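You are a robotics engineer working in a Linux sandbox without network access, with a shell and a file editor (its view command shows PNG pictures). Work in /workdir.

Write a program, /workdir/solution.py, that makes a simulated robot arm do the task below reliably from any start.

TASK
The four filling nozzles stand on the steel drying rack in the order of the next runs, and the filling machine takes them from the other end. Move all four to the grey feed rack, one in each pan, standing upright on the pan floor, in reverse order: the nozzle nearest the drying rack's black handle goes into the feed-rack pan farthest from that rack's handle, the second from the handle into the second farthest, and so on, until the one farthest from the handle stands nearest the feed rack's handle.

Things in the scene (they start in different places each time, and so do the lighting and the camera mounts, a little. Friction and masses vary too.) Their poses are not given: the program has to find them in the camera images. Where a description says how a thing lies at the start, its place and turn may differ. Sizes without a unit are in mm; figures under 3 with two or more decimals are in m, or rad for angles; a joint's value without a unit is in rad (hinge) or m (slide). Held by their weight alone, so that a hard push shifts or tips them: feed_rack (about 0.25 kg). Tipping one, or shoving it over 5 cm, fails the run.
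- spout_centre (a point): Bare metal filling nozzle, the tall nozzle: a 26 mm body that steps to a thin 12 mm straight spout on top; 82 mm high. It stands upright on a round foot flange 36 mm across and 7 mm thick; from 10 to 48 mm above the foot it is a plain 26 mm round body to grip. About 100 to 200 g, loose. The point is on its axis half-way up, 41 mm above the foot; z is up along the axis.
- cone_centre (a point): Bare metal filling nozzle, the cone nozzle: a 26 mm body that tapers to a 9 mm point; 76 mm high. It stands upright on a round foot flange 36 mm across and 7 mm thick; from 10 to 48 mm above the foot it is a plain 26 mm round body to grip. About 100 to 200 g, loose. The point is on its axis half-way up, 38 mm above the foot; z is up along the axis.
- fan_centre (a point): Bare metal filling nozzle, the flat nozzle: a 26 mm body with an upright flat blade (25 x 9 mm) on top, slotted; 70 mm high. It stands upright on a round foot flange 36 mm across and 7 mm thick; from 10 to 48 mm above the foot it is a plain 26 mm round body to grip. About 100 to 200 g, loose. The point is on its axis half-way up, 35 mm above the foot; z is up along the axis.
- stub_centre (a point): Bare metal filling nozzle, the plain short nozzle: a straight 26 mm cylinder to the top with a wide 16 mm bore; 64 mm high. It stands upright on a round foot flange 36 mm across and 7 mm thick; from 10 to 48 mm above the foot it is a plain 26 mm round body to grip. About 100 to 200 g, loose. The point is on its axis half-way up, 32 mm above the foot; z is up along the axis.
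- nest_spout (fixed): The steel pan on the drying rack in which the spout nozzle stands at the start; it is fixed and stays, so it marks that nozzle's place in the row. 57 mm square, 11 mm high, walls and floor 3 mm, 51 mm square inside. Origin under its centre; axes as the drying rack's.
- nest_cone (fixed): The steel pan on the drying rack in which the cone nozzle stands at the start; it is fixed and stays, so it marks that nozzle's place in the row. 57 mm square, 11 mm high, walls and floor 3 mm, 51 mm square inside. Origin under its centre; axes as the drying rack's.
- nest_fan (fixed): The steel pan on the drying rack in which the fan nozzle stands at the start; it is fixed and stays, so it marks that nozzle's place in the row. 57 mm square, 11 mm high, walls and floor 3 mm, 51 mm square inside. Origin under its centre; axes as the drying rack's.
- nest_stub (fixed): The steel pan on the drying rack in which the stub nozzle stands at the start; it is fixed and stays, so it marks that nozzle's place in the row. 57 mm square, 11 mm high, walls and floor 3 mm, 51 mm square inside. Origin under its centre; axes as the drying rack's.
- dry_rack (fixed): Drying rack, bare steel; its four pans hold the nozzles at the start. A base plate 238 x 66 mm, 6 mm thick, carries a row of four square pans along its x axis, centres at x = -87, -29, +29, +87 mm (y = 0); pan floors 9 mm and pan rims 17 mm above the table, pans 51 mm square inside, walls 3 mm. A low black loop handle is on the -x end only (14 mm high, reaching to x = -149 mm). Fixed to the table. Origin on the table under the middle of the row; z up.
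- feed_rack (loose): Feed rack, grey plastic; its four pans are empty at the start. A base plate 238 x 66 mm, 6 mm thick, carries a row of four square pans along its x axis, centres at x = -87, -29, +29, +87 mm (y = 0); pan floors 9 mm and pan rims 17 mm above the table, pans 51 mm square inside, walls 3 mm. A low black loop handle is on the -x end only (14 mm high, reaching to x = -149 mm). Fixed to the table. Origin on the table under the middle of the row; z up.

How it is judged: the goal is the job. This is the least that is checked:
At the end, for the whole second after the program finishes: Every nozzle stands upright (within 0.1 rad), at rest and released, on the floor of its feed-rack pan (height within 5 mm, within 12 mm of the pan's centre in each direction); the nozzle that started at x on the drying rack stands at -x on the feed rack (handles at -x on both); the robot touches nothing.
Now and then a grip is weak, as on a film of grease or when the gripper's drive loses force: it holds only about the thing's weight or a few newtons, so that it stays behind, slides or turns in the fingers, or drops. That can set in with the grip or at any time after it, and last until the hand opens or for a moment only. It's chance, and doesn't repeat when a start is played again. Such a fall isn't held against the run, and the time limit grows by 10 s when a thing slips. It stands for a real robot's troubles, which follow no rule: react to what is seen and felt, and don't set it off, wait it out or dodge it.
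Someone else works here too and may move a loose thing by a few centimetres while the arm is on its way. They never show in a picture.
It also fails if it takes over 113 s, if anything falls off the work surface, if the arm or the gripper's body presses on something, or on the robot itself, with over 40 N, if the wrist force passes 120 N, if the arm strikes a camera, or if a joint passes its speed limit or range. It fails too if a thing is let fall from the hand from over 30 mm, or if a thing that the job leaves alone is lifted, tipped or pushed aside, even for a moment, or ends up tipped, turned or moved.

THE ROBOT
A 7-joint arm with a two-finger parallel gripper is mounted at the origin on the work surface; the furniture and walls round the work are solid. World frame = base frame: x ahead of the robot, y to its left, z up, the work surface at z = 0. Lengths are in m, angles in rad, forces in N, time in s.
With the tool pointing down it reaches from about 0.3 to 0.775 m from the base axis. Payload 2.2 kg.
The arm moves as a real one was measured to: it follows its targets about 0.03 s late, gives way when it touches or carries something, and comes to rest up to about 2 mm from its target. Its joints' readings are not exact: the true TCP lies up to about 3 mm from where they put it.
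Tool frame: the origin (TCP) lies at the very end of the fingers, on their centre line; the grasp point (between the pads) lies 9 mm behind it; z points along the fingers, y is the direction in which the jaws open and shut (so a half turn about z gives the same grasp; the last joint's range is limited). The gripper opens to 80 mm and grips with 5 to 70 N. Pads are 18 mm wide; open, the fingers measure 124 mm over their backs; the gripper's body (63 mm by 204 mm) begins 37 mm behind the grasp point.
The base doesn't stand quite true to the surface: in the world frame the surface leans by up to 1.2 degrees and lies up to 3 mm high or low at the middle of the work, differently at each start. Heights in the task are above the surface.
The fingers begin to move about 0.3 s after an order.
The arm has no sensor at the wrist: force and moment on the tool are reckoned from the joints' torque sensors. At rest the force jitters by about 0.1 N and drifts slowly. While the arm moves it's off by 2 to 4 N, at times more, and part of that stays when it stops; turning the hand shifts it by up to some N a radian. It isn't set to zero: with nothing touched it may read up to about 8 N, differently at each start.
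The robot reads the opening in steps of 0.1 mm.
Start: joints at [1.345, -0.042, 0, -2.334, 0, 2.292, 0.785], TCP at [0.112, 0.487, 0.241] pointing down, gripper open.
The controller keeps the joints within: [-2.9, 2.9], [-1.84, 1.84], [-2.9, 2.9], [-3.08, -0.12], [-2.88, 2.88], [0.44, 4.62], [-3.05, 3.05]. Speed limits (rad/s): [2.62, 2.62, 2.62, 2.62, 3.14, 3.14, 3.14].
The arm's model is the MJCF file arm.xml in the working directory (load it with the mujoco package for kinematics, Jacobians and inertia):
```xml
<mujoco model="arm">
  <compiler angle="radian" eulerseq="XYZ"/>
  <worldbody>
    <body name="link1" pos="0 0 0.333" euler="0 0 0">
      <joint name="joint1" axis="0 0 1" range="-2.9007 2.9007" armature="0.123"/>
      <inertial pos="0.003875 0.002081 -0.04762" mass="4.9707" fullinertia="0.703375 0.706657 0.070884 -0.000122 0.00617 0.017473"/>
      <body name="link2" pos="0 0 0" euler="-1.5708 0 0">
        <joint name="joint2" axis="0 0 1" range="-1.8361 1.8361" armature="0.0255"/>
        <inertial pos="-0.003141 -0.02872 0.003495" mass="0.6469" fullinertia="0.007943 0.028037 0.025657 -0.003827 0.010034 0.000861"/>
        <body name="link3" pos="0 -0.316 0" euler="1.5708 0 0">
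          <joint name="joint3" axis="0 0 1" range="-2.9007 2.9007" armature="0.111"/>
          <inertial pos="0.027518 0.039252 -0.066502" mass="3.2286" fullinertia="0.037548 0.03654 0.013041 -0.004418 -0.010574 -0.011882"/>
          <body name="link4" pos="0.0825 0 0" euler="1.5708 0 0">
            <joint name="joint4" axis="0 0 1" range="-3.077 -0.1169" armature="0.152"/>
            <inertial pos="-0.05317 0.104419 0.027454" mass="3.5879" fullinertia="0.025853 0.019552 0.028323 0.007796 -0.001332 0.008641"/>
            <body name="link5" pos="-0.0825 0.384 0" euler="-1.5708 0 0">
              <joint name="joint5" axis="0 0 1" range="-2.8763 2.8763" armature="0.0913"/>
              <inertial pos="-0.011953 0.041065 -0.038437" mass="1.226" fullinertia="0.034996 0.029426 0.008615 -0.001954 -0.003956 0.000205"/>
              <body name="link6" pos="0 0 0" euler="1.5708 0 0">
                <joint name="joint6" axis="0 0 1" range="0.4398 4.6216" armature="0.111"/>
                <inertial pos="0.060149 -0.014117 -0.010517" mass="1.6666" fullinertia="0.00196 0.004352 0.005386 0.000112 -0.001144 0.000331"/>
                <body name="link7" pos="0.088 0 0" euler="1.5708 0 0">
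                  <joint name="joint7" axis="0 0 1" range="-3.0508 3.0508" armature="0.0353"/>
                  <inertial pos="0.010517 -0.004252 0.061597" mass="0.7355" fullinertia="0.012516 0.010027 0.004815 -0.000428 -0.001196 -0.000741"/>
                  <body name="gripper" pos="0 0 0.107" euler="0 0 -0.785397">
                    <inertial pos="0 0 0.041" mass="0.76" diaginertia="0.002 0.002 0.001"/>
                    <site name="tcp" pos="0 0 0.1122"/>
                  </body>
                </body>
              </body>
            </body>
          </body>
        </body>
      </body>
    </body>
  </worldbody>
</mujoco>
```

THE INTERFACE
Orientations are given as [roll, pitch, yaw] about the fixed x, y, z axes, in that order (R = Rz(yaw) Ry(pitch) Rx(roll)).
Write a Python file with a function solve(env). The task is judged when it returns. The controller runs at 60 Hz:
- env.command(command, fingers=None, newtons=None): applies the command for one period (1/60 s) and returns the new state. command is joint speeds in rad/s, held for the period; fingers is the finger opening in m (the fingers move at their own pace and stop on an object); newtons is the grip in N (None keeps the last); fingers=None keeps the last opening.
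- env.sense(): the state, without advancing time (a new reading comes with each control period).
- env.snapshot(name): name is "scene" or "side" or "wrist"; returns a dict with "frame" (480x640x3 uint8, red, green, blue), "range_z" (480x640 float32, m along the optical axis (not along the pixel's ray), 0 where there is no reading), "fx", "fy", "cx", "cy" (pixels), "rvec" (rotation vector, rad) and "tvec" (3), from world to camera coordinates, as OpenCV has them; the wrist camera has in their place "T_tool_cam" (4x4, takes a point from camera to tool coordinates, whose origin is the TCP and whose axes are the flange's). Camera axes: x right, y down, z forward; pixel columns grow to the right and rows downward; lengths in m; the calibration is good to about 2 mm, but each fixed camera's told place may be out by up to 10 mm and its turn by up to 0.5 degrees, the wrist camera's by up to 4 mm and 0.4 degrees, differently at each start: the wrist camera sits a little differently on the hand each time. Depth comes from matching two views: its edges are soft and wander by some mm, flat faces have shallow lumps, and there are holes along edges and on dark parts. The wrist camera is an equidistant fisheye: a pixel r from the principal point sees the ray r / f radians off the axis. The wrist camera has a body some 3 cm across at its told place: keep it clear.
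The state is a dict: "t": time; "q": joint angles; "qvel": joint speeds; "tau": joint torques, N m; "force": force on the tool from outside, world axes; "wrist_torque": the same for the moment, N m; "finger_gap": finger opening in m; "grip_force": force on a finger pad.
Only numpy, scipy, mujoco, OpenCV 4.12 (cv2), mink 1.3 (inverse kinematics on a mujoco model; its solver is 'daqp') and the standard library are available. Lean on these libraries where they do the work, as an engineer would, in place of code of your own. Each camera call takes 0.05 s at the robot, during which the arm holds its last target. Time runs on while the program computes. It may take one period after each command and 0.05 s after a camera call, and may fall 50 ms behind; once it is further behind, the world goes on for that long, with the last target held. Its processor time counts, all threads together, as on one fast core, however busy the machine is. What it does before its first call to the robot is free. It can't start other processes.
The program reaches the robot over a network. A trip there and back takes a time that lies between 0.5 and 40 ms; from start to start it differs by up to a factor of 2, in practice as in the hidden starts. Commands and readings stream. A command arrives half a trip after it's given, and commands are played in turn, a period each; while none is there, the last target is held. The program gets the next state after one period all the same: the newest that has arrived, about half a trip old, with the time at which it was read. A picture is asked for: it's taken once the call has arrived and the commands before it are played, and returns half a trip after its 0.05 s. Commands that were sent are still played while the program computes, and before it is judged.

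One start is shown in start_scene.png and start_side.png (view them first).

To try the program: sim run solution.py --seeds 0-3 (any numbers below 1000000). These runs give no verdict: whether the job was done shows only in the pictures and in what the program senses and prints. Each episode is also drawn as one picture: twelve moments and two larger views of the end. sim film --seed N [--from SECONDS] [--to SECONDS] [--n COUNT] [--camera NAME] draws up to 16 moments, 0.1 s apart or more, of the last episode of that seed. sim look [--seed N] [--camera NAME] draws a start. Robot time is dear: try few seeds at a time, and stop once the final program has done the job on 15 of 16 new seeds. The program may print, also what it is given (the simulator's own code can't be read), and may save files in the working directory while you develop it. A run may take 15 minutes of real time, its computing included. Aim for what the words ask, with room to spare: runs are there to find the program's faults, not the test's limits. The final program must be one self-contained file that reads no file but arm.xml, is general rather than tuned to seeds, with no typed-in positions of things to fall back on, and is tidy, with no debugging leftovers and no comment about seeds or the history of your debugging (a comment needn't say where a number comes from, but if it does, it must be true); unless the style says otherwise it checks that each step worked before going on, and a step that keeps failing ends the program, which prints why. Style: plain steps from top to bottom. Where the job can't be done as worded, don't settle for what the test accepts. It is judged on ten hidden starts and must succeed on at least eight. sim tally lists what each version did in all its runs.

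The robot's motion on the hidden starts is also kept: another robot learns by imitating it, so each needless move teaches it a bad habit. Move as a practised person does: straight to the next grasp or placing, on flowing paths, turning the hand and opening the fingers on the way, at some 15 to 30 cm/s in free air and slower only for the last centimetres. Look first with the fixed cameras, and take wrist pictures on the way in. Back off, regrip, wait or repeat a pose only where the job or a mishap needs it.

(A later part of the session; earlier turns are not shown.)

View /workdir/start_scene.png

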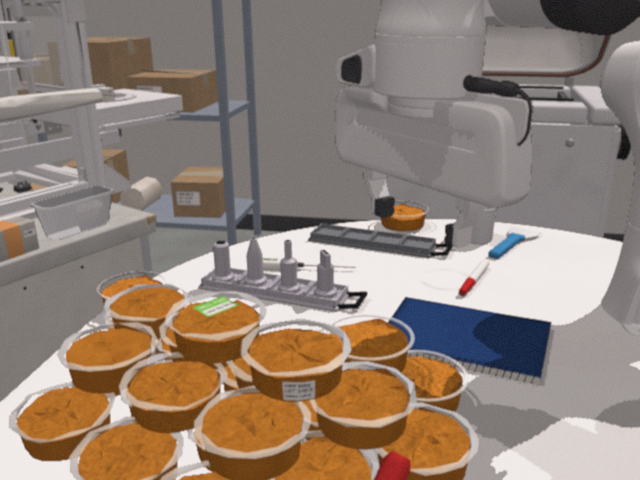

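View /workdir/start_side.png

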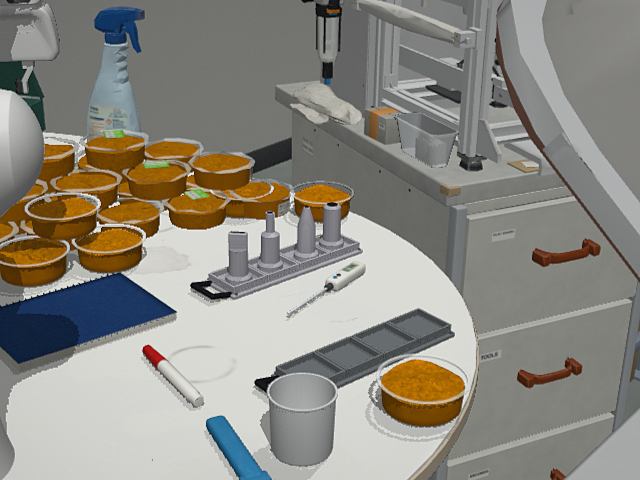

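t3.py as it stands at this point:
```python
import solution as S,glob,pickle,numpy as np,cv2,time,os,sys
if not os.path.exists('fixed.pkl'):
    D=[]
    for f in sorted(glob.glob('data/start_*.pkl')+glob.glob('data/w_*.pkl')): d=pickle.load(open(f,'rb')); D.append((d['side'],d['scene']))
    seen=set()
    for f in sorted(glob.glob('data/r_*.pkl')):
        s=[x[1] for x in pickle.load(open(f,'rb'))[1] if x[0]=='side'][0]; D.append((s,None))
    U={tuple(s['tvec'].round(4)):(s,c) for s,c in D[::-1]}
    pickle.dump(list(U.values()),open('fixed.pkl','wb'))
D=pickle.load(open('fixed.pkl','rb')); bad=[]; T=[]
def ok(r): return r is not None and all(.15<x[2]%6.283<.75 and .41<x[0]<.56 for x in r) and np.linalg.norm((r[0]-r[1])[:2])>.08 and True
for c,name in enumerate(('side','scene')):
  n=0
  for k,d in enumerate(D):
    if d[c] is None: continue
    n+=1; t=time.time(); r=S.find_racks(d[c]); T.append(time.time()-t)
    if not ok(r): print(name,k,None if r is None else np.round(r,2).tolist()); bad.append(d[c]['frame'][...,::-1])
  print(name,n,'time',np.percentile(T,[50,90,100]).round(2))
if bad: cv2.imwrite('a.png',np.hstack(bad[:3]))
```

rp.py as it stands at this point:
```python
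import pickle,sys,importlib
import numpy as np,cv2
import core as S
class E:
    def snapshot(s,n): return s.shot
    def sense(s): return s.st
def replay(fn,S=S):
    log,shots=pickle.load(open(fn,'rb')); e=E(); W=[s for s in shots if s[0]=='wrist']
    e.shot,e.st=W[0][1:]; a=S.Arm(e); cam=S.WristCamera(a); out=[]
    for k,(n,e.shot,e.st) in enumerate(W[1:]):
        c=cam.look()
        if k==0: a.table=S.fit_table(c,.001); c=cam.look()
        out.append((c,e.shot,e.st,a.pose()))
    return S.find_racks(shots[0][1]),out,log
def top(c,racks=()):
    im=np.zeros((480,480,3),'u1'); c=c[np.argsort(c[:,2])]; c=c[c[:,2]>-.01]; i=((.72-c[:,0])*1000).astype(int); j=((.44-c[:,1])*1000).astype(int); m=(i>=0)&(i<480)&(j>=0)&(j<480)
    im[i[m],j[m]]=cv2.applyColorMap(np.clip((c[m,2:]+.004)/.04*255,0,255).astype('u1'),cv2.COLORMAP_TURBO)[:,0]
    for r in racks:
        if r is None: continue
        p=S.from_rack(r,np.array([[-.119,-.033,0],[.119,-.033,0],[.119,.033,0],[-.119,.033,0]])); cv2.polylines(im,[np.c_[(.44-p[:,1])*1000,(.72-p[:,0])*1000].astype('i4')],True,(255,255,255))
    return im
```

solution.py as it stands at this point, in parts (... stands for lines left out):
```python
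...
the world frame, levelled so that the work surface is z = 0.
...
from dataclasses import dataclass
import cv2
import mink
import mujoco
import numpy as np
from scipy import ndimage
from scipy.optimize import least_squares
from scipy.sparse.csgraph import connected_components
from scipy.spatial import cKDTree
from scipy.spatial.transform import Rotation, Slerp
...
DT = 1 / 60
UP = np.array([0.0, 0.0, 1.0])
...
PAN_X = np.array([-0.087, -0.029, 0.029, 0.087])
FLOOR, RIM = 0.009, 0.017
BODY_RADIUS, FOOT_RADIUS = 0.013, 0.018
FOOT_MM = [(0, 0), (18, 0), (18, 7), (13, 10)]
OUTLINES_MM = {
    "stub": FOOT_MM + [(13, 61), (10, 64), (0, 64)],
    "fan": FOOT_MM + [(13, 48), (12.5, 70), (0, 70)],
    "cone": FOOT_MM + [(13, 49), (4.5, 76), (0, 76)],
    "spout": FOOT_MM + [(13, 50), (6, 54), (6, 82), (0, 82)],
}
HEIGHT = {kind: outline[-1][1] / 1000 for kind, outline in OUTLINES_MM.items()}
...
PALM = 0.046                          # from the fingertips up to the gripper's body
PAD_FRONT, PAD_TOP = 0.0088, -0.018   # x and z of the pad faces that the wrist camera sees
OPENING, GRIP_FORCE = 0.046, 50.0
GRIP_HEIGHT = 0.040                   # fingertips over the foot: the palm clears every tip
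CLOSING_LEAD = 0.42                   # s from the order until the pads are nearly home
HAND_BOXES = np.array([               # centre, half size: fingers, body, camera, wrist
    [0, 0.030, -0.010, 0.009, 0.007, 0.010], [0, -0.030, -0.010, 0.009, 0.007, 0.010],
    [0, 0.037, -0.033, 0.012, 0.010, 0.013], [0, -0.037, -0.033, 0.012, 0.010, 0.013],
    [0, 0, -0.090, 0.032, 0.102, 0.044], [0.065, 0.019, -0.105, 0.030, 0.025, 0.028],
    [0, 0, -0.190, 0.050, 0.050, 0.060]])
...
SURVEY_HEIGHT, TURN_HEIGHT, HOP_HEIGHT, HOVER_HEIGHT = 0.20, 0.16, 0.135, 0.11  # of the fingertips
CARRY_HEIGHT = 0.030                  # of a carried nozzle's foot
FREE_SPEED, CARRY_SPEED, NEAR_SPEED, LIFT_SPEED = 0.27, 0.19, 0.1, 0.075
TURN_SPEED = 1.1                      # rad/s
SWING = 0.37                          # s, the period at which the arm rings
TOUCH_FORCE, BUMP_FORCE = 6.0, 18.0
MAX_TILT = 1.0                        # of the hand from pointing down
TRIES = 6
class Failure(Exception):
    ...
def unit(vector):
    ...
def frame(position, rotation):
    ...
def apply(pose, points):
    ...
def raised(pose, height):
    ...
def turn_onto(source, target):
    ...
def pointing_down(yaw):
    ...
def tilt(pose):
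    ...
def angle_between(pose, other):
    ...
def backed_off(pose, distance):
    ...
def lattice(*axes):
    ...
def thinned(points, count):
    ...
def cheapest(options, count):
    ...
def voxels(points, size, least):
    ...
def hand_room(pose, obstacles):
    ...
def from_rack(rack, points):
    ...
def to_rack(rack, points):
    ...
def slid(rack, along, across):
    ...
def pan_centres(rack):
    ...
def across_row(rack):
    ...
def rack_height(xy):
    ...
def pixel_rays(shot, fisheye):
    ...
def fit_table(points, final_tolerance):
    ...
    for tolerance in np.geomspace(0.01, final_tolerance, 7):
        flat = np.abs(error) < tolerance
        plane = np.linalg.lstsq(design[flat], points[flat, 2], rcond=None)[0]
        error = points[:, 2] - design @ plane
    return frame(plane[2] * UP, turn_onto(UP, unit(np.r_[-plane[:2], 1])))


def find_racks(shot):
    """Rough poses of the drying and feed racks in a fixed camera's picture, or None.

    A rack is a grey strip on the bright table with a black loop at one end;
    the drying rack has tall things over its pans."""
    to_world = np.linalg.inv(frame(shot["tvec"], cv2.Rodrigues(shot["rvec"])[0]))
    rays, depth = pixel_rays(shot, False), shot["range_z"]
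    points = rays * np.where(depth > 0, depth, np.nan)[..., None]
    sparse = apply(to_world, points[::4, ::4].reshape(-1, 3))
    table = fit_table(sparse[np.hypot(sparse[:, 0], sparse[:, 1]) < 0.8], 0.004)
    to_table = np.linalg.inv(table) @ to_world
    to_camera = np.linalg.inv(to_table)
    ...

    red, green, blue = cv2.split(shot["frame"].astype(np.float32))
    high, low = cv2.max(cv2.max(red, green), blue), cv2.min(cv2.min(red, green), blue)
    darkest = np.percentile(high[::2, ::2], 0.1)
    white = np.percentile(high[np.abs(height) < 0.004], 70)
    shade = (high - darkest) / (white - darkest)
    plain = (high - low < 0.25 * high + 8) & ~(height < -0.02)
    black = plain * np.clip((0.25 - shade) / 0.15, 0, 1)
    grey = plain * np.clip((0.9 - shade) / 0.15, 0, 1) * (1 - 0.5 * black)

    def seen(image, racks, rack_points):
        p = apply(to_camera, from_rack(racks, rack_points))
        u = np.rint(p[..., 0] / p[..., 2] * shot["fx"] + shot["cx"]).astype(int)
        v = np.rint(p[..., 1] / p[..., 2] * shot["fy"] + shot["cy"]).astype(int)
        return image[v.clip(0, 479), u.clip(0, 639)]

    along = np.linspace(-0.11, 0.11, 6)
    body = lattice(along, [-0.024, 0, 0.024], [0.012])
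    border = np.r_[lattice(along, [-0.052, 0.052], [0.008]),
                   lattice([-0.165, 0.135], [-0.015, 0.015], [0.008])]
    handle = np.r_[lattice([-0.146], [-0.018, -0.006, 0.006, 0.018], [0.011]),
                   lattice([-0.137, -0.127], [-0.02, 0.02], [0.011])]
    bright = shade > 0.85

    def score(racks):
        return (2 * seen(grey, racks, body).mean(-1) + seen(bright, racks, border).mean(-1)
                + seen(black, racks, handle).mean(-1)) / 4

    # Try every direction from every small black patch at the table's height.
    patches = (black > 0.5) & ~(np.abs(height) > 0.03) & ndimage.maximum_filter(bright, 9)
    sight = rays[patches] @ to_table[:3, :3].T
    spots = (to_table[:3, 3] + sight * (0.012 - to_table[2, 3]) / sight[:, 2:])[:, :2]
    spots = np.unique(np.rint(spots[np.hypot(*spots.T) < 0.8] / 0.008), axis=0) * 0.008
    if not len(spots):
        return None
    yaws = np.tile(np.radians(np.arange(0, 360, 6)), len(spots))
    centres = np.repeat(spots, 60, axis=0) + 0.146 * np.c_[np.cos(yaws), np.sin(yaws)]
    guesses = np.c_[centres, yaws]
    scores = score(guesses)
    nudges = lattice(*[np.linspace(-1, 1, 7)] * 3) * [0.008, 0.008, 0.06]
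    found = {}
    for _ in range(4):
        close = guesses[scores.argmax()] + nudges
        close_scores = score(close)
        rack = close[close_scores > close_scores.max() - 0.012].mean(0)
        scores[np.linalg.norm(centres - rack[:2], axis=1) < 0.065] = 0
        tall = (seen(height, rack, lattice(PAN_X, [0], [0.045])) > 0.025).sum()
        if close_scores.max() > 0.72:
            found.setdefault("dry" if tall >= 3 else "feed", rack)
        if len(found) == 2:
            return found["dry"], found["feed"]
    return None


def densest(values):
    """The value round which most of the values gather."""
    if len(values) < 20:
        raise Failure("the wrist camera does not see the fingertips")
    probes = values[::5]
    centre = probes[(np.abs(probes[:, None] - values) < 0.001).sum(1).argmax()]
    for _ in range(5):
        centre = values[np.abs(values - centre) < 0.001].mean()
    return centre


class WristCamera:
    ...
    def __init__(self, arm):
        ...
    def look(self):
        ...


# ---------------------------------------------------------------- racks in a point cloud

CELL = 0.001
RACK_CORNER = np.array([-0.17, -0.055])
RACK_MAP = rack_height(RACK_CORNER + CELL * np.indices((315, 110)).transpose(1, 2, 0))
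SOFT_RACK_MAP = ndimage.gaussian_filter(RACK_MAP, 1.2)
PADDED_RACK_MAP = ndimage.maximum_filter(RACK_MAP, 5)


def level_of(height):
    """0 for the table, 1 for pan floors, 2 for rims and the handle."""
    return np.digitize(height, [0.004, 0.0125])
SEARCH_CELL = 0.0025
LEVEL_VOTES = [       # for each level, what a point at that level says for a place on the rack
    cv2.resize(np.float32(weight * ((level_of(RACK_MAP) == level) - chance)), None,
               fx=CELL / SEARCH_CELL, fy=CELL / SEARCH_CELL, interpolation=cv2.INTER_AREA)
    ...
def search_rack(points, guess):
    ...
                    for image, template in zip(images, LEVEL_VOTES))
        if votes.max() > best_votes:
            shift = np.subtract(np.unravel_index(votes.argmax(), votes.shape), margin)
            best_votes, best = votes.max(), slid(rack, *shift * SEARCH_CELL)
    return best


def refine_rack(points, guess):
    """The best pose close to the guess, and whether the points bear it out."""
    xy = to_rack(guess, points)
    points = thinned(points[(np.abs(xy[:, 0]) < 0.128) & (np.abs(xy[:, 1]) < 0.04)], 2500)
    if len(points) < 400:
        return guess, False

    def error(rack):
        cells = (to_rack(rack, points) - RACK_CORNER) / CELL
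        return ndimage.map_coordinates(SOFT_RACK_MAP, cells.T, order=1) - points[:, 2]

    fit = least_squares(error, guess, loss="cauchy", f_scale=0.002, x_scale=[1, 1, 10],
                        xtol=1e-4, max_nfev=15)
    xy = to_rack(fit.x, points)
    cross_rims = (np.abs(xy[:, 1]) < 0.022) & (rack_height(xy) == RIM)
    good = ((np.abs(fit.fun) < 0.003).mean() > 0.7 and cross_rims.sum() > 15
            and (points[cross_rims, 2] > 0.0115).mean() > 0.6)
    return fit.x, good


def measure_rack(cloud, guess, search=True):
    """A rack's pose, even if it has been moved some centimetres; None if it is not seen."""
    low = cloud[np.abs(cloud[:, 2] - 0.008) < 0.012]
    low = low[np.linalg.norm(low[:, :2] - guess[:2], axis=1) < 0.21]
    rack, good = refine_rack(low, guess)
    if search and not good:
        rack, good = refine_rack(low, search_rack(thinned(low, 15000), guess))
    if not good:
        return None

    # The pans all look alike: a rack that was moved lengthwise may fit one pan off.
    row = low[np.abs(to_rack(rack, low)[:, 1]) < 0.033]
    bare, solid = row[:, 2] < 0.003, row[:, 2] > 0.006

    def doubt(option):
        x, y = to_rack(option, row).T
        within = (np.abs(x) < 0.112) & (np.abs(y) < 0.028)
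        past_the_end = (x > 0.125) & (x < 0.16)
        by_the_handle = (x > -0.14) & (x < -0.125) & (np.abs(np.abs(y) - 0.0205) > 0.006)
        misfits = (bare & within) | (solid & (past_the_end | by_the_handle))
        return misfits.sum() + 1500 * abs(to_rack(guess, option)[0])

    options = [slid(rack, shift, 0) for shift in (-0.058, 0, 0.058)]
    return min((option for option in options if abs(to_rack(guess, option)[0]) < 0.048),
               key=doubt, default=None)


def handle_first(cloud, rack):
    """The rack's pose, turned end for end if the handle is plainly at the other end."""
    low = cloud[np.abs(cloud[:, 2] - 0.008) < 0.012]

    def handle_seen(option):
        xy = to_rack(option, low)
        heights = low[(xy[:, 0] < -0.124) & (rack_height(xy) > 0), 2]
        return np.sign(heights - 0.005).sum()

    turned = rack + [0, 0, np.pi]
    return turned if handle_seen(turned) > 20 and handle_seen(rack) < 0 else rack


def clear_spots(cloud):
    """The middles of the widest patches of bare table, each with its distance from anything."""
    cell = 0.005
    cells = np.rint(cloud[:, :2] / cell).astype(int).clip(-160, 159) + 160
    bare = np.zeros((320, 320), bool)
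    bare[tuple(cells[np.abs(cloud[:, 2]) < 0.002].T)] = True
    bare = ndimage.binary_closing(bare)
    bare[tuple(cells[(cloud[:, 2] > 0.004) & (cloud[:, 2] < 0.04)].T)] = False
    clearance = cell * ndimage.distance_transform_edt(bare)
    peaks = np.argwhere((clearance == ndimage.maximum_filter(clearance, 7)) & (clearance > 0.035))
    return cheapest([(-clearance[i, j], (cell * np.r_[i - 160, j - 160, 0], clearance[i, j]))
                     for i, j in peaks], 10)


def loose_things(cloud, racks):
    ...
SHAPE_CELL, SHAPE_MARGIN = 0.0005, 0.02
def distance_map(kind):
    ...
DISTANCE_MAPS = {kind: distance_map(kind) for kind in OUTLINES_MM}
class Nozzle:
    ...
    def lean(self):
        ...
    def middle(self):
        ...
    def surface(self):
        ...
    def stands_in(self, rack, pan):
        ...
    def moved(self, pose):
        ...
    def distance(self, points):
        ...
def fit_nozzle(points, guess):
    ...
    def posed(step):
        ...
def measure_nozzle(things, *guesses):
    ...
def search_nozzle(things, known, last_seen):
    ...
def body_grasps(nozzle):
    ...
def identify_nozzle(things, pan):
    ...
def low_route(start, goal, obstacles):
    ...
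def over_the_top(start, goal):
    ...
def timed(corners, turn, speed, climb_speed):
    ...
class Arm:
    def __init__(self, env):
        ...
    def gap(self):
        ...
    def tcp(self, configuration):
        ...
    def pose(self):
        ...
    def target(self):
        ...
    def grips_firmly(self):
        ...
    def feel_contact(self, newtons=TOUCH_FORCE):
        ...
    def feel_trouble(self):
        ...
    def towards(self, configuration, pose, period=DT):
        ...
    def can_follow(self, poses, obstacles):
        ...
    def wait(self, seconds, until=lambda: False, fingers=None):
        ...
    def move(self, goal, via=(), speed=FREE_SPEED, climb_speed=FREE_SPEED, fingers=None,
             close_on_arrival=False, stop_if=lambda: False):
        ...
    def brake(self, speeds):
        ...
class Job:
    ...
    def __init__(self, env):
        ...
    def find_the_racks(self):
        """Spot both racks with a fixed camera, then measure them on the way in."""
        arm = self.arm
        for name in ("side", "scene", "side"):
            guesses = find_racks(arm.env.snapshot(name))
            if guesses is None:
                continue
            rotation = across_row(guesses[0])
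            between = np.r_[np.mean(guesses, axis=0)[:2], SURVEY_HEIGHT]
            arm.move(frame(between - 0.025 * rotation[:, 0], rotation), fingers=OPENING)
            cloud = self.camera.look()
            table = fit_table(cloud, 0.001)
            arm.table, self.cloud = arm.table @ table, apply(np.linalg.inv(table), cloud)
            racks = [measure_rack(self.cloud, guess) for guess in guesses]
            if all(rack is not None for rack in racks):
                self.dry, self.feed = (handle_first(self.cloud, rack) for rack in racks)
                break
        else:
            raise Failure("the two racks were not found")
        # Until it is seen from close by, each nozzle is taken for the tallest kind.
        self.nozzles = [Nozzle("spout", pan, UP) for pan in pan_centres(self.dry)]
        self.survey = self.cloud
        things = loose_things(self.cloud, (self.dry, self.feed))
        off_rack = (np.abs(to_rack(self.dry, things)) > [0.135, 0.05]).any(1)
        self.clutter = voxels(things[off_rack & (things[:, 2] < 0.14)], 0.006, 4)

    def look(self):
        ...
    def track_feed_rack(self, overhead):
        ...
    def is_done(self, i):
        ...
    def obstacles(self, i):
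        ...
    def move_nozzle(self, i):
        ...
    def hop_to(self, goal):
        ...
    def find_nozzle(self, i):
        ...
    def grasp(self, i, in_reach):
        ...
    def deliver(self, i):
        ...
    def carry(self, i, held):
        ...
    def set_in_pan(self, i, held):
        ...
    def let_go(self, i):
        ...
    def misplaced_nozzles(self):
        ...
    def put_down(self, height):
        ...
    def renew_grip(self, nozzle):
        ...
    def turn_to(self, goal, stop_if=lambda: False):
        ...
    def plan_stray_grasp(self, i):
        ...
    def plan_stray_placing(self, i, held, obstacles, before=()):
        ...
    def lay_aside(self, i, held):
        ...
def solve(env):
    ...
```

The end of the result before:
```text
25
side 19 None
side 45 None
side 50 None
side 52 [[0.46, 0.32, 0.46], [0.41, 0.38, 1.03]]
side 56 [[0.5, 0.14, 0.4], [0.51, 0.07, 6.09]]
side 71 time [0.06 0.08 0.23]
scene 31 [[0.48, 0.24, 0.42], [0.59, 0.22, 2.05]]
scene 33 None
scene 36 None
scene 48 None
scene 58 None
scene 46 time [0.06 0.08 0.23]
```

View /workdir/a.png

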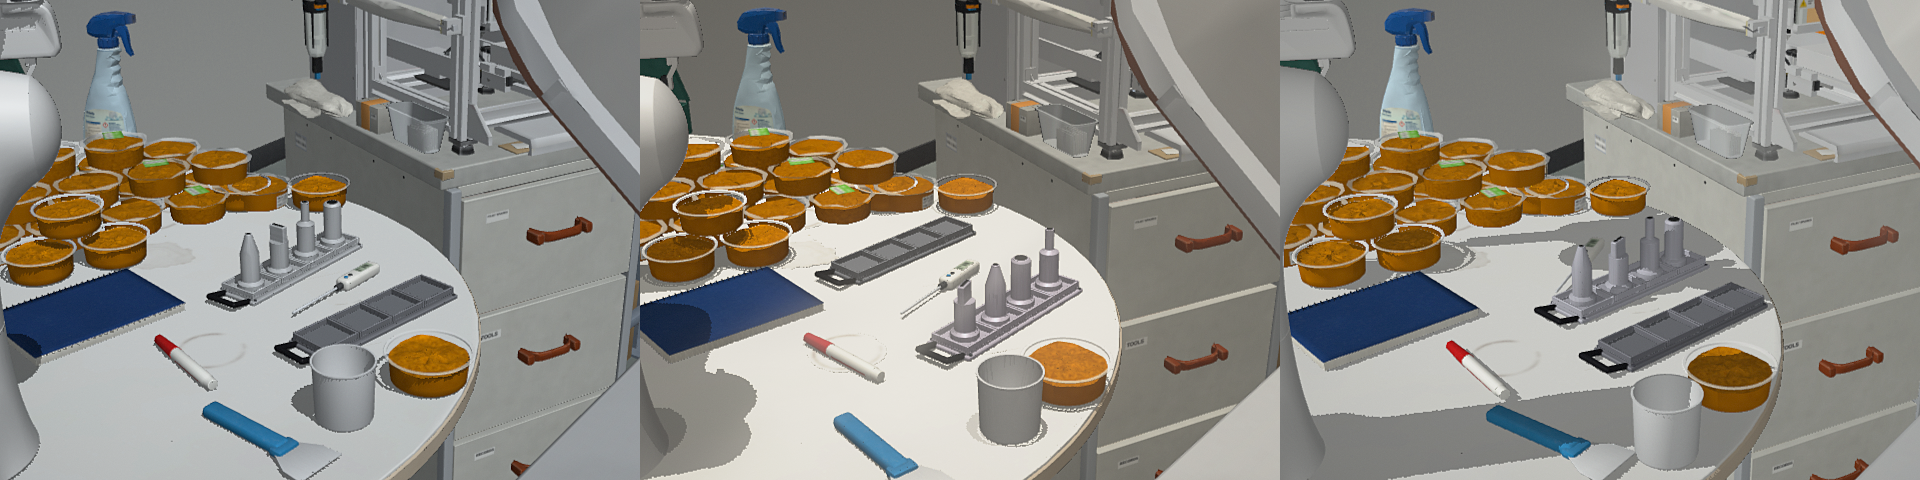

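```bash
cd /workdir; python - <<'E'
s=open('solution.py').read()
def rep(a,b):
    global s
    assert s.count(a)==1,(a,s.count(a)); s=s.replace(a,b)
def between(a,b,new):
    global s
    i=s.index(a); j=s.index(b,i); s=s[:i]+new+s[j:]
between('def find_racks(shot):','    to_world =','''def spot_racks(shot):
    """Rough poses of the most rack-like things in a fixed camera's picture, likeliest first.

    A rack is a raised grey strip, full of edges, on the smooth bright table,
    with a black loop at one end."""
''')
rep('''    grey = plain * np.clip((0.9 - shade) / 0.15, 0, 1) * (1 - 0.5 * black)
''','''    grey = np.clip((0.9 - shade) / 0.15, 0, 1)
    slope = cv2.magnitude(cv2.Sobel(shade, -1, 1, 0), cv2.Sobel(shade, -1, 0, 1))
    edgy = np.clip(cv2.blur(slope, (7, 7)) / 0.3, 0, 1)
    proud = np.clip(np.nan_to_num(height, nan=0.005) / 0.01, 0, 1)
    rack_like = plain * (grey + edgy + proud) / 3
''')
between('    bright = shade > 0.85','    # Try every','''
    def score(racks):
        return (2 * seen(rack_like, racks, body).mean(-1) - seen(rack_like, racks, border).mean(-1)
                + seen(black, racks, handle).mean(-1))

''')
rep("ndimage.maximum_filter(bright, 9)","(edgy > 0.9)")
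rep("    if not len(spots):\n        return None","    if not len(spots):\n        return []")
between('    found = {}\n','def densest','''    found = []
    for _ in range(3):
        close = guesses[scores.argmax()] + nudges
        close_scores = score(close)
        found.append((-close_scores.max(), close[close_scores > close_scores.max() - 0.04].mean(0)))
        scores[np.linalg.norm(centres - found[-1][1][:2], axis=1) < 0.075] = -np.inf
    return cheapest(found, 3)


''')
rep('''def clear_spots(''','''def confirm_racks(cloud, guesses):
    """The drying and feed racks' poses in a wrist picture, or None if either is missing.

    The drying rack is the one with nozzles in it. A rack that no guess leads to is sought
    alongside the other."""
    tall = cloud[(cloud[:, 2] > 0.035) & (cloud[:, 2] < 0.1), :2]
    found, guesses = {}, list(guesses)
    while guesses and len(found) < 2:
        rack = measure_rack(cloud, guesses.pop(0))
        if rack is None or any(abs(to_rack(other, rack)[1]) < 0.05 for other in found.values()):
            continue
        filled = sum((np.linalg.norm(tall - pan[:2], axis=1) < 0.025).sum() > 40
                     for pan in pan_centres(rack))
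        role = "dry" if filled >= 2 else "feed"
        if role not in found:
            found[role] = handle_first(cloud, rack)
            guesses += [slid(rack, 0, across) for across in (0.11, -0.11, 0.2, -0.2)]
    return (found["dry"], found["feed"]) if len(found) == 2 else None


def clear_spots(''')
between('            guesses = find_racks(arm','        else:\n            raise Failure("the two','''            guesses = spot_racks(arm.env.snapshot(name))
            if not guesses:
                continue
            rotation = across_row(guesses[0])
            between = np.r_[np.mean(guesses[:2], axis=0)[:2], SURVEY_HEIGHT]
            arm.move(frame(between - 0.025 * rotation[:, 0], rotation), fingers=OPENING)
            cloud = self.camera.look()
            table = fit_table(cloud, 0.001)
            arm.table, self.cloud = arm.table @ table, apply(np.linalg.inv(table), cloud)
            racks = confirm_racks(self.cloud, guesses)
            if racks:
                self.dry, self.feed = racks
                break
''')
open('solution.py','w').write(s)
open('soldbg.py','w').write(s.replace("return cheapest(found, 3)","return sorted(found,key=lambda o:o[0])"))
E
cat > t3.py <<'E'
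import soldbg as S,pickle,numpy as np,time
D=pickle.load(open('fixed.pkl','rb'))
def ok(r): return all(.15<x[2]%6.283<.75 and .41<x[0]<.56 for x in r) and np.linalg.norm((r[0]-r[1])[:2])>.08
for c,name in enumerate(('side','scene')):
  M=[];T=[]
  for k,d in enumerate(D):
    if d[c] is None: continue
    t=time.time(); o=S.spot_racks(d[c]); T.append(time.time()-t); r=[x[1] for x in o]
    if len(r)<2 or not ok(r[:2]): print(name,k,np.round(r,2).tolist(),[round(float(x[0]),2) for x in o])
    else: M.append(round(float(o[2][0]-o[1][0]),2))
  print(name,len(T),'time',np.percentile(T,[50,90,100]).round(2),'margins',sorted(M)[:12])
E
OMP_NUM_THREADS=1 python t3.py
cat > t4.py <<'E'
import solution as S,glob,pickle,numpy as np,time
from rp import E
for fn in sorted(glob.glob('data/r_19[5-9]*.pkl')+glob.glob('data/r_2*.pkl')):
    log,sh=pickle.load(open(fn,'rb')); e=E(); W=[s for s in sh if s[0]=='wrist']; g=S.spot_racks([s for s in sh if s[0]=='side'][0][1])
    e.shot,e.st=W[0][1:]; a=S.Arm(e); cam=S.WristCamera(a); e.shot,e.st=W[1][1:]; a.table=S.fit_table(cam.look(),.001); c=cam.look()
    t=time.time(); r=S.confirm_racks(c,g); t=time.time()-t; o=[]
    for gg in ([g[0],g[2]],[g[1],g[2]],[g[0]+[0,0,np.pi],g[1]]):
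        q=S.confirm_racks(c,gg); o.append(None if q is None else round(float(max(abs(S.pan_centres(x)-S.pan_centres(y)).max() for x,y in zip(q,r))*1e3)))
    print(round(t,2),o,end=' | ')
E
OMP_NUM_THREADS=1 python t4.py
```

```text
side 56 [[0.49, 0.15, 0.42], [0.45, 0.2, 1.0], [0.5, 0.04, 5.86]] [-2.33, -1.89, -1.58]
side 65 [[0.52, 0.09, 0.59], [0.02, 0.16, 4.32], [0.15, 0.18, 4.92]] [-2.15, -1.79, -1.73]
side 71 time [0.07 0.1  0.23] margins [0.15, 0.21, 0.41, 0.46, 0.46, 0.46, 0.46, 0.47, 0.47, 0.48, 0.48, 0.49]
scene 26 [[0.47, 0.22, 0.34], [0.5, 0.15, 0.54], [0.61, -0.15, 5.36]] [-2.52, -2.16, -1.94]
scene 28 [[0.44, 0.31, 0.25], [0.61, -0.19, 5.38], [0.58, 0.01, 1.28]] [-1.95, -1.78, -1.66]
scene 31 [[0.48, 0.24, 0.46], [0.6, 0.22, 2.25], [0.57, 0.12, 3.25]] [-2.04, -1.76, -1.61]
scene 36 [[0.44, 0.33, 3.5], [-0.02, -0.26, 3.15], [0.59, -0.14, 5.4]] [-1.71, -1.54, -1.5]
scene 39 [[0.49, 0.27, 0.45], [0.5, 0.04, 3.38], [0.52, 0.14, 2.43]] [-2.38, -2.19, -1.96]
scene 44 [[0.47, 0.26, 0.5], [0.13, -0.4, 4.66], [0.5, 0.19, 0.71]] [-1.95, -1.73, -1.67]
scene 48 [[0.51, 0.12, 0.48], [0.57, 0.04, 1.13], [0.59, -0.17, 5.35]] [-2.13, -1.85, -1.84]
scene 49 [[0.46, 0.33, 0.35], [0.63, -0.2, 5.36], [0.5, 0.12, 0.47]] [-1.96, -1.86, -1.83]
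scene 51 [[0.48, 0.09, 0.34], [0.53, 0.14, 2.15], [0.44, 0.35, 0.38]] [-2.27, -2.06, -1.85]
scene 56 [[0.5, 0.16, 0.43], [0.59, 0.02, 1.03], [0.49, 0.31, 0.3]] [-2.29, -2.26, -2.12]
scene 57 [[0.48, 0.14, 0.45], [0.67, -0.28, 5.42], [0.46, 0.34, 0.43]] [-2.24, -2.12, -2.03]
scene 63 [[0.46, 0.3, 0.6], [0.33, 0.25, 6.13], [0.21, 0.33, 1.28]] [-2.06, -1.99, -1.96]
scene 68 [[0.47, 0.25, 0.56], [0.55, 0.18, 2.43], [0.53, 0.1, 0.37]] [-2.2, -2.09, -1.94]
scene 46 time [0.09 0.2  0.51] margins [0.01, 0.01, 0.02, 0.03, 0.04, 0.08, 0.1, 0.1, 0.11, 0.12, 0.12, 0.12]
0.07 [1, 0, 160] | 0.37 [0, 15, 0] | 0.07 [53, 0, 0] | 0.07 [0, 0, 0] | 0.05 [1, 3, 0] | 0.07 [0, 0, 158] | 0.07 [55, 0, 155] | 0.07 [None, 0, 0] | 0.06 [None, 49, 0] | 0.07 [0, 31, 0] | 0.08 [17, 54, 0] | 0.1 [54, 0, 157] | 0.09 [16, 3, 0] | 0.07 [3, 0, 0] | 0.09 [1, 53, 0] | 0.07 [54, 0, 156] | 0.06 [7, 2, 0] | 0.27 [None, None, 0] | 0.08 [2, 0, 0] | 0.09 [0, 2, 0] | 0.07 [0, 0, 0] | 0.07 [0, 53, 0] | 0.08 [1, 52, 0] | 0.3 [None, 51, 155] | 0.07 [0, 0, 0] | 0.08 [228, 53, 0] | 0.09 [0, 0, 0] | 0.08 [204, 50, 0] | 0.23 [0, 0, 0] | 0.04 [0, 0, 0] | 0.09 [48, None, 154] | 0.11 [199, 55, 2] | 0.21 [193, 52, 0] | 0.58 [0, 0, 0] |
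```

```bash
cd /workdir; cat > t5.py <<'E'
import solution as S,glob,pickle,numpy as np,cv2
from rp import E
D=pickle.load(open('fixed.pkl','rb')); cv2.imwrite('a.png',np.hstack([D[k][0]['frame'][...,::-1] for k in(56,65)]))
C=[]
for fn in sorted(glob.glob('data/r_19[5-9]*.pkl')+glob.glob('data/r_2*.pkl')):
    log,sh=pickle.load(open(fn,'rb')); e=E(); W=[s for s in sh if s[0]=='wrist']; g=S.spot_racks([s for s in sh if s[0]=='side'][0][1])
    e.shot,e.st=W[0][1:]; a=S.Arm(e); cam=S.WristCamera(a); e.shot,e.st=W[1][1:]; a.table=S.fit_table(cam.look(),.001); c=cam.look()
    cl=[]
    for k in (3,6,9,12):
        if k<len(W) and abs(W[k][2]['finger_gap']-.025)<.002: e.shot,e.st=W[k][1:]; cl.append(cam.look())
    C.append((c,g,cl))
pickle.dump(C,open('surv.pkl','wb'))
def met(c,r):
    p=c[abs(c[:,2]-.008)<.012]; xy=S.to_rack(r,p); m=(abs(xy[:,0])<.128)&(abs(xy[:,1])<.04); p,xy=p[m],xy[m]; h=S.rack_height(xy); z=p[:,2]
    cr=(abs(xy[:,1])<.022)&(h==S.RIM); sr=(abs(xy[:,1])>.022)&(h==S.RIM)
    soft=S.ndimage.map_coordinates(S.SOFT_RACK_MAP,((xy-S.RACK_CORNER)/S.CELL).T,order=1)
    return [(abs(soft-z)<.003).mean(),(z[cr]>.0115).mean(),(z[sr]>.0115).mean(),(abs(z[h==S.FLOOR]-S.FLOOR)<.003).mean(),(z[h==0]<.004).mean()]
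G=[];B=[];O=[];rng=np.random.default_rng(0)
for c,g,cl in C:
    low=c[abs(c[:,2]-.008)<.012]; R=S.confirm_racks(c,g)
    for r in R:
        r=S.refine_rack(low,S.search_rack(low[np.linalg.norm(low[:,:2]-r[:2],axis=1)<.21],r))[0]; G.append(met(c,r))
        for _ in range(12):
            q,good=S.refine_rack(low,r+rng.uniform(-1,1,3)*[.04,.04,.25]); d=S.to_rack(r,S.pan_centres(q))-np.c_[S.PAN_X,[0]*4]; d[:,0]=(d[:,0]+.029)%.058-.029
            if good and abs(d).max()>.004: B.append(met(c,q)+[abs(d).max()*10])
    for x in cl:
        f=S.measure_rack(x,r)
        if f is not None: O.append(met(x,f))
print('good',np.percentile(G,[0,5,50],axis=0).round(2)); print('overhead',len(O),np.percentile(O,[0,5,50],axis=0).round(2)); print(len(B),np.round(B,2)[:25])
E
OMP_NUM_THREADS=1 python t5.py
```

View /workdir/a.png

```text
good [[0.73 0.91 0.83 0.59 0.83]
 [0.76 0.92 0.84 0.63 0.85]
 [0.87 0.95 0.87 0.8  0.92]]
overhead 95 [[0.71 0.61 0.64 0.63 0.87]
 [0.85 0.79 0.77 0.84 0.92]
 [0.94 0.95 0.91 0.93 0.98]]
94 [[0.6  0.87 0.47 0.61 0.71 0.11]
 [0.7  0.57 0.74 0.59 0.83 0.19]
 [0.69 0.57 0.78 0.59 0.83 0.19]
 [0.64 0.76 0.23 0.79 0.56 0.25]
 [0.53 0.93 0.48 0.59 0.48 0.17]
 [0.6  0.68 0.74 0.49 0.82 0.25]
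 [0.71 0.96 0.18 0.88 0.54 0.07]
 [0.64 0.58 0.78 0.52 0.84 0.23]
 [0.63 0.81 0.83 0.52 0.8  0.27]
 [0.63 0.56 0.7  0.51 0.83 0.22]
 [0.65 0.6  0.79 0.52 0.85 0.19]
 [0.58 0.92 0.48 0.59 0.61 0.11]
 [0.63 0.91 0.62 0.61 0.67 0.07]
 [0.65 0.57 0.79 0.52 0.84 0.18]
 [0.78 0.9  0.44 0.9  0.84 0.08]
 [0.82 0.96 0.51 0.92 0.87 0.04]
 [0.59 0.93 0.49 0.64 0.51 0.07]
 [0.67 0.65 0.83 0.59 0.78 0.29]
 [0.79 0.94 0.44 0.9  0.76 0.06]
 [0.8  0.91 0.46 0.89 0.88 0.06]
 [0.52 0.95 0.39 0.62 0.43 0.11]
 [0.68 0.83 0.25 0.8  0.67 0.22]
 [0.8  0.98 0.43 0.89 0.88 0.08]
 [0.7  0.85 0.26 0.85 0.69 0.14]
 [0.49 0.77 0.25 0.5  0.66 0.21]]
```

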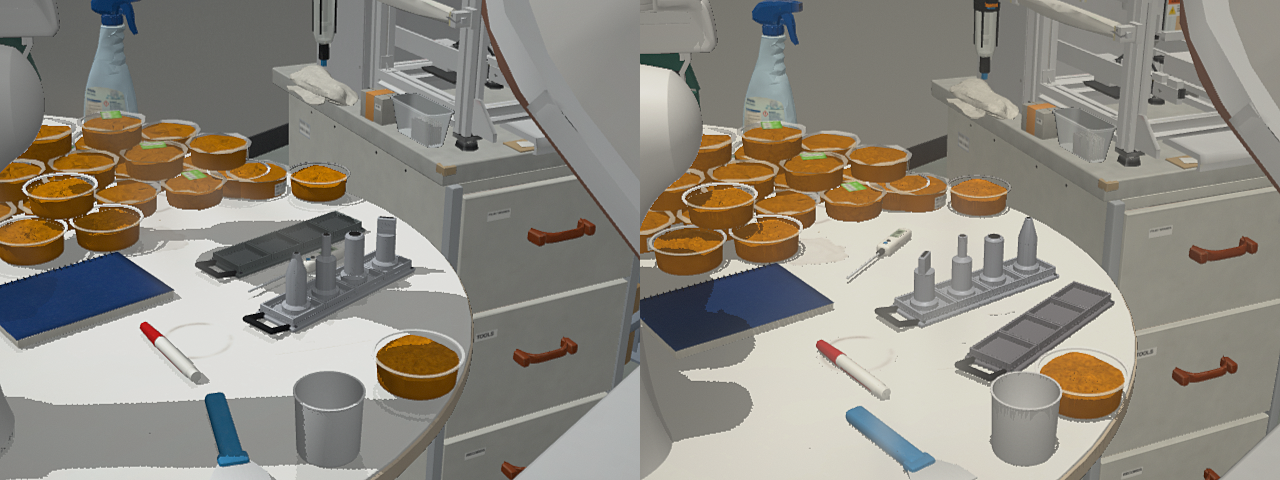

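```bash
cd /workdir; python - <<'E'
s=open('solution.py').read()
def rep(a,b):
    global s
    assert s.count(a)==1,(a,s.count(a)); s=s.replace(a,b)
def between(a,b,new):
    global s
    i=s.index(a); j=s.index(b,i); s=s[:i]+new+s[j:]
rep("np.clip((0.25 - shade) / 0.15, 0, 1)","np.clip((0.42 - shade) / 0.3, 0, 1)")
rep("(black > 0.5) &","(black > 0.3) &")
rep("    spots = np.unique(np.rint(spots[np.hypot(*spots.T) < 0.8] / 0.008), axis=0) * 0.008\n","""    within_reach = np.abs(np.hypot(*spots.T) - 0.5) < 0.3
    spots = np.unique(np.rint(spots[within_reach] / 0.01), axis=0) * 0.01
""")
rep("SOFT_RACK_MAP = ndimage.gaussian_filter(RACK_MAP, 1.2)","BLURRED_RACK_MAPS = [ndimage.gaussian_filter(RACK_MAP, sigma) for sigma in (3.5, 1.2)]")
between('    def error(rack):','def measure_rack','''    def error(rack, surface):
        cells = (to_rack(rack, points) - RACK_CORNER) / CELL
        return 1000 * (ndimage.map_coordinates(surface, cells.T, order=1) - points[:, 2])

    rack = guess
    for surface, softness in zip(BLURRED_RACK_MAPS, (5, 2)):
        fit = least_squares(error, rack, args=(surface,), loss="cauchy", f_scale=softness,
                            x_scale=[0.01, 0.01, 0.1], ftol=1e-3, max_nfev=15)
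        rack = fit.x
    xy = to_rack(rack, points)
    on_rim, inner = rack_height(xy) == RIM, np.abs(xy[:, 1]) < 0.022
    rims_seen = all(rims.sum() > 15 and (points[rims, 2] > 0.0115).mean() > 0.6
                    for rims in (on_rim & inner, on_rim & ~inner))
    return rack, rims_seen and (np.abs(fit.fun) < 3).mean() > 0.68


''')
rep("def measure_rack(cloud, guess, search=True):","def measure_rack(cloud, guess, search=True, slack=0.048):")
rep('''if it has been moved some centimetres; None if it is not seen."""''','''if it lies some centimetres off the guess (lengthwise, up to `slack`);
    None if it is not seen."""''')
rep("[0]) < 0.048),","[0]) < slack),")
rep("measure_rack(cloud, guesses.pop(0))","measure_rack(cloud, guesses.pop(0), slack=0.12)")
rep("handle_seen(turned) > 20 and handle_seen(rack) < 0","handle_seen(turned) > handle_seen(rack) + 25")
rep('''            between = np.r_[np.mean(guesses[:2], axis=0)[:2], SURVEY_HEIGHT]
''','''            pair = [rack[:2] for rack in guesses[:2] if np.hypot(*(rack - guesses[0])[:2]) < 0.32]
            between = np.r_[np.mean(pair, axis=0), SURVEY_HEIGHT]
''')
open('solution.py','w').write(s)
open('soldbg.py','w').write(s.replace("return cheapest(found, 3)","return sorted(found,key=lambda o:o[0])"))
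E
export OMP_NUM_THREADS=1; python t3.py | grep -v '^scene [0-9]* \['; python t4.py; sed -i 's/S.SOFT_RACK_MAP/S.BLURRED_RACK_MAPS[1]/' t5.py; python t5.py
```

```text
side 56 [[0.49, 0.15, 0.43], [0.49, 0.23, 6.05], [0.49, 0.31, 0.41]] [-2.33, -1.95, -1.89]
side 71 time [0.19 0.33 0.68] margins [0.01, 0.13, 0.15, 0.21, 0.26, 0.3, 0.33, 0.33, 0.34, 0.36, 0.36, 0.37]
scene 46 time [0.16 0.22 0.31] margins [0.0, 0.0, 0.02, 0.03, 0.06, 0.06, 0.07, 0.11, 0.13, 0.14, 0.14, 0.15]
0.09 [0, 0, 0] | 0.07 [0, 0, 0] | 0.06 [182, 1, 0] | 0.07 [0, 0, 0] | 0.07 [16, 191, 0] | 0.08 [0, 0, 0] | 0.09 [0, 0, 0] | 0.07 [0, 0, 0] | 0.05 [None, 0, 0] | 0.11 [0, 186, 0] | 0.05 [0, 1, 0] | 0.12 [0, 0, 1] | 0.09 [0, 16, 0] | 0.07 [0, 418, 0] | 0.09 [0, 0, 0] | 0.09 [0, 0, 1] | 0.08 [1, 0, 0] | 0.11 [1, 0, 0] | 0.07 [0, 0, 0] | 0.07 [0, 0, 0] | 0.07 [1, 0, 0] | 0.06 [0, 0, 0] | 0.07 [1, 154, 0] | 0.05 [0, 0, 0] | 0.07 [0, 0, 0] | 0.08 [0, 0, 0] | 0.1 [1, 0, 0] | 0.11 [34, 0, 0] | 0.12 [0, 0, 0] | 0.06 [0, 0, 0] | 0.11 [0, None, 0] | 0.1 [0, 0, 0] | 0.09 [1, 1, 0] | 0.08 [0, 1, 0] | good [[0.73 0.92 0.81 0.59 0.82]
 [0.76 0.92 0.83 0.63 0.85]
 [0.87 0.95 0.87 0.8  0.92]]
overhead 95 [[0.71 0.72 0.64 0.63 0.86]
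 [0.86 0.8  0.76 0.84 0.91]
 [0.94 0.95 0.91 0.93 0.98]]
50 [[0.7  0.57 0.78 0.59 0.83 0.18]
 [0.6  0.57 0.73 0.49 0.82 0.25]
 [0.6  0.57 0.73 0.49 0.82 0.24]
 [0.65 0.78 0.84 0.53 0.84 0.28]
 [0.64 0.66 0.72 0.51 0.81 0.26]
 [0.65 0.59 0.78 0.52 0.84 0.2 ]
 [0.62 0.8  0.8  0.52 0.78 0.26]
 [0.65 0.56 0.78 0.52 0.85 0.17]
 [0.67 0.56 0.82 0.59 0.8  0.21]
 [0.62 0.6  0.81 0.58 0.73 0.22]
 [0.66 0.57 0.87 0.59 0.77 0.22]
 [0.62 0.5  0.78 0.53 0.77 0.26]
 [0.66 0.57 0.8  0.59 0.81 0.17]
 [0.67 0.58 0.8  0.58 0.82 0.21]
 [0.63 0.58 0.82 0.58 0.74 0.17]
 [0.6  0.5  0.72 0.56 0.72 0.17]
 [0.66 0.53 0.85 0.58 0.8  0.15]
 [0.61 0.51 0.78 0.57 0.75 0.19]
 [0.59 0.64 0.6  0.53 0.85 0.28]
 [0.65 0.43 0.77 0.56 0.87 0.24]
 [0.68 0.62 0.85 0.58 0.85 0.22]
 [0.65 0.6  0.75 0.53 0.84 0.25]
 [0.7  0.49 0.79 0.6  0.83 0.18]
 [0.71 0.59 0.76 0.58 0.94 0.25]
 [0.71 0.64 0.77 0.57 0.94 0.28]]
```

```bash
cd /workdir; python - <<'E'
s=open('solution.py').read()
def rep(a,b):
    global s
    assert s.count(a)==1,(a,s.count(a)); s=s.replace(a,b)
def between(a,b,new):
    global s
    i=s.index(a); j=s.index(b,i); s=s[:i]+new+s[j:]
between('def refine_rack','def measure_rack','''def refine_rack(low, guess):
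    """The best pose close to the guess, and whether the points bear it out."""
    def error(rack, points, surface):
        cells = (to_rack(rack, points) - RACK_CORNER) / CELL
        return 1000 * (ndimage.map_coordinates(surface, cells.T, order=1) - points[:, 2])

    rack = guess
    for surface, softness in zip(BLURRED_RACK_MAPS, (5, 2)):
        points = thinned(low[(np.abs(to_rack(rack, low)) < [0.128, 0.04]).all(1)], 2500)
        if len(points) < 400:
            return rack, False
        fit = least_squares(error, rack, args=(points, surface), loss="cauchy", f_scale=softness,
                            x_scale=[0.01, 0.01, 0.1], ftol=1e-3, max_nfev=15)
        rack = fit.x
    xy = to_rack(rack, points)
    on_rim, inner = rack_height(xy) == RIM, np.abs(xy[:, 1]) < 0.022
    rims_seen = all(rims.sum() > 15 and (points[rims, 2] > 0.0115).mean() > 0.6
                    for rims in (on_rim & inner, on_rim & ~inner))
    return rack, rims_seen and (np.abs(fit.fun) < 3).mean() > 0.72


''')
between('''    low = cloud[np.abs(cloud[:, 2] - 0.008) < 0.012]
    low = low[np.linalg''','    rack, good = refine_rack(low, guess)','''    near = cloud[(np.abs(cloud[:, :2] - guess[:2]) < 0.2).all(1)]
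    cells, height = ((near[:, :2] - guess[:2] + 0.2) / 0.004).astype(int), near[:, 2]
    standing = np.zeros((101, 101))
    np.add.at(standing, tuple(cells[(height > 0.022) & (height < 0.08)].T), 1)
    by_a_nozzle = ndimage.maximum_filter(standing, 5) > 3     # a foot would pass for a rim
    low = near[(np.abs(height - 0.008) < 0.012) & ~by_a_nozzle[tuple(cells.T)]]
''')
open('solution.py','w').write(s)
E
cat > t6.py <<'E'
import solution as S,pickle,numpy as np,time
C=pickle.load(open('surv.pkl','rb')); rng=np.random.default_rng(0); n=[0,0,0]; m=[0,0,0]; none=0; T=[]
def err(a,b): return abs(S.pan_centres(a)-S.pan_centres(b)).max()
for k,(c,g,cl) in enumerate(C):
    R=S.confirm_racks(c,g)
    for r in R:
        for _ in range(3):
            q=S.measure_rack(c,r+rng.uniform(-1,1,3)*[.028,.028,.2]); n[0 if q is None else 1 if err(q,r)<.004 else 2]+=1
    for x in cl:
        t=time.time(); f=S.measure_rack(x,R[1]); T.append(time.time()-t)
        if f is None: none+=1; print('none',k,x[:,2].max()); continue
        q=S.measure_rack(x,f+rng.uniform(-1,1,3)*[.018,.018,.1]); z=0 if q is None else 1 if err(q,f)<.005 else 2; m[z]+=1
        if z==2: print(k,S.to_rack(f,q),q[2]-f[2])
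print('survey none/ok/wrong',n,'overhead',m,none,np.percentile(T,[50,90]))
E
export OMP_NUM_THREADS=1; python t4.py; echo; python t6.py
```

```text
0.13 [0, 0, 0] | 0.13 [0, 0, 0] | 0.08 [0, 1, 0] | 0.09 [0, 0, 0] | 0.09 [0, 0, 0] | 0.08 [0, 0, 0] | 0.13 [0, 0, 1] | 0.07 [0, 0, 0] | 0.07 [0, 0, 0] | 0.16 [0, 0, 0] | 0.06 [0, 1, 0] | 0.12 [0, 0, 0] | 0.13 [0, 0, 0] | 0.09 [0, 0, 0] | 0.1 [0, 0, 0] | 0.07 [0, 0, 0] | 0.08 [0, 0, 0] | 0.08 [0, 0, 1] | 0.07 [0, 0, 0] | 0.09 [0, 0, 0] | 0.14 [1, 0, 0] | 0.1 [0, 0, 0] | 0.08 [0, 0, 0] | 0.1 [0, 51, 0] | 0.1 [0, 0, 0] | 0.1 [0, 0, 0] | 0.13 [1, 0, 0] | 0.05 [0, 0, 0] | 0.06 [0, 0, 0] | 0.05 [0, 0, 0] | 0.05 [None, None, 0] | 0.19 [0, 0, 0] | 0.07 [0, 1, 0] | 0.13 [0, 0, 0] | 
none 26 0.10629073901578043
none 31 0.1678699210595547
none 32 0.15107169788510583
none 33 0.1529004997611797
survey none/ok/wrong [0, 204, 0] overhead [0, 94, 0] 4 [0.04229033 0.05879014]
```

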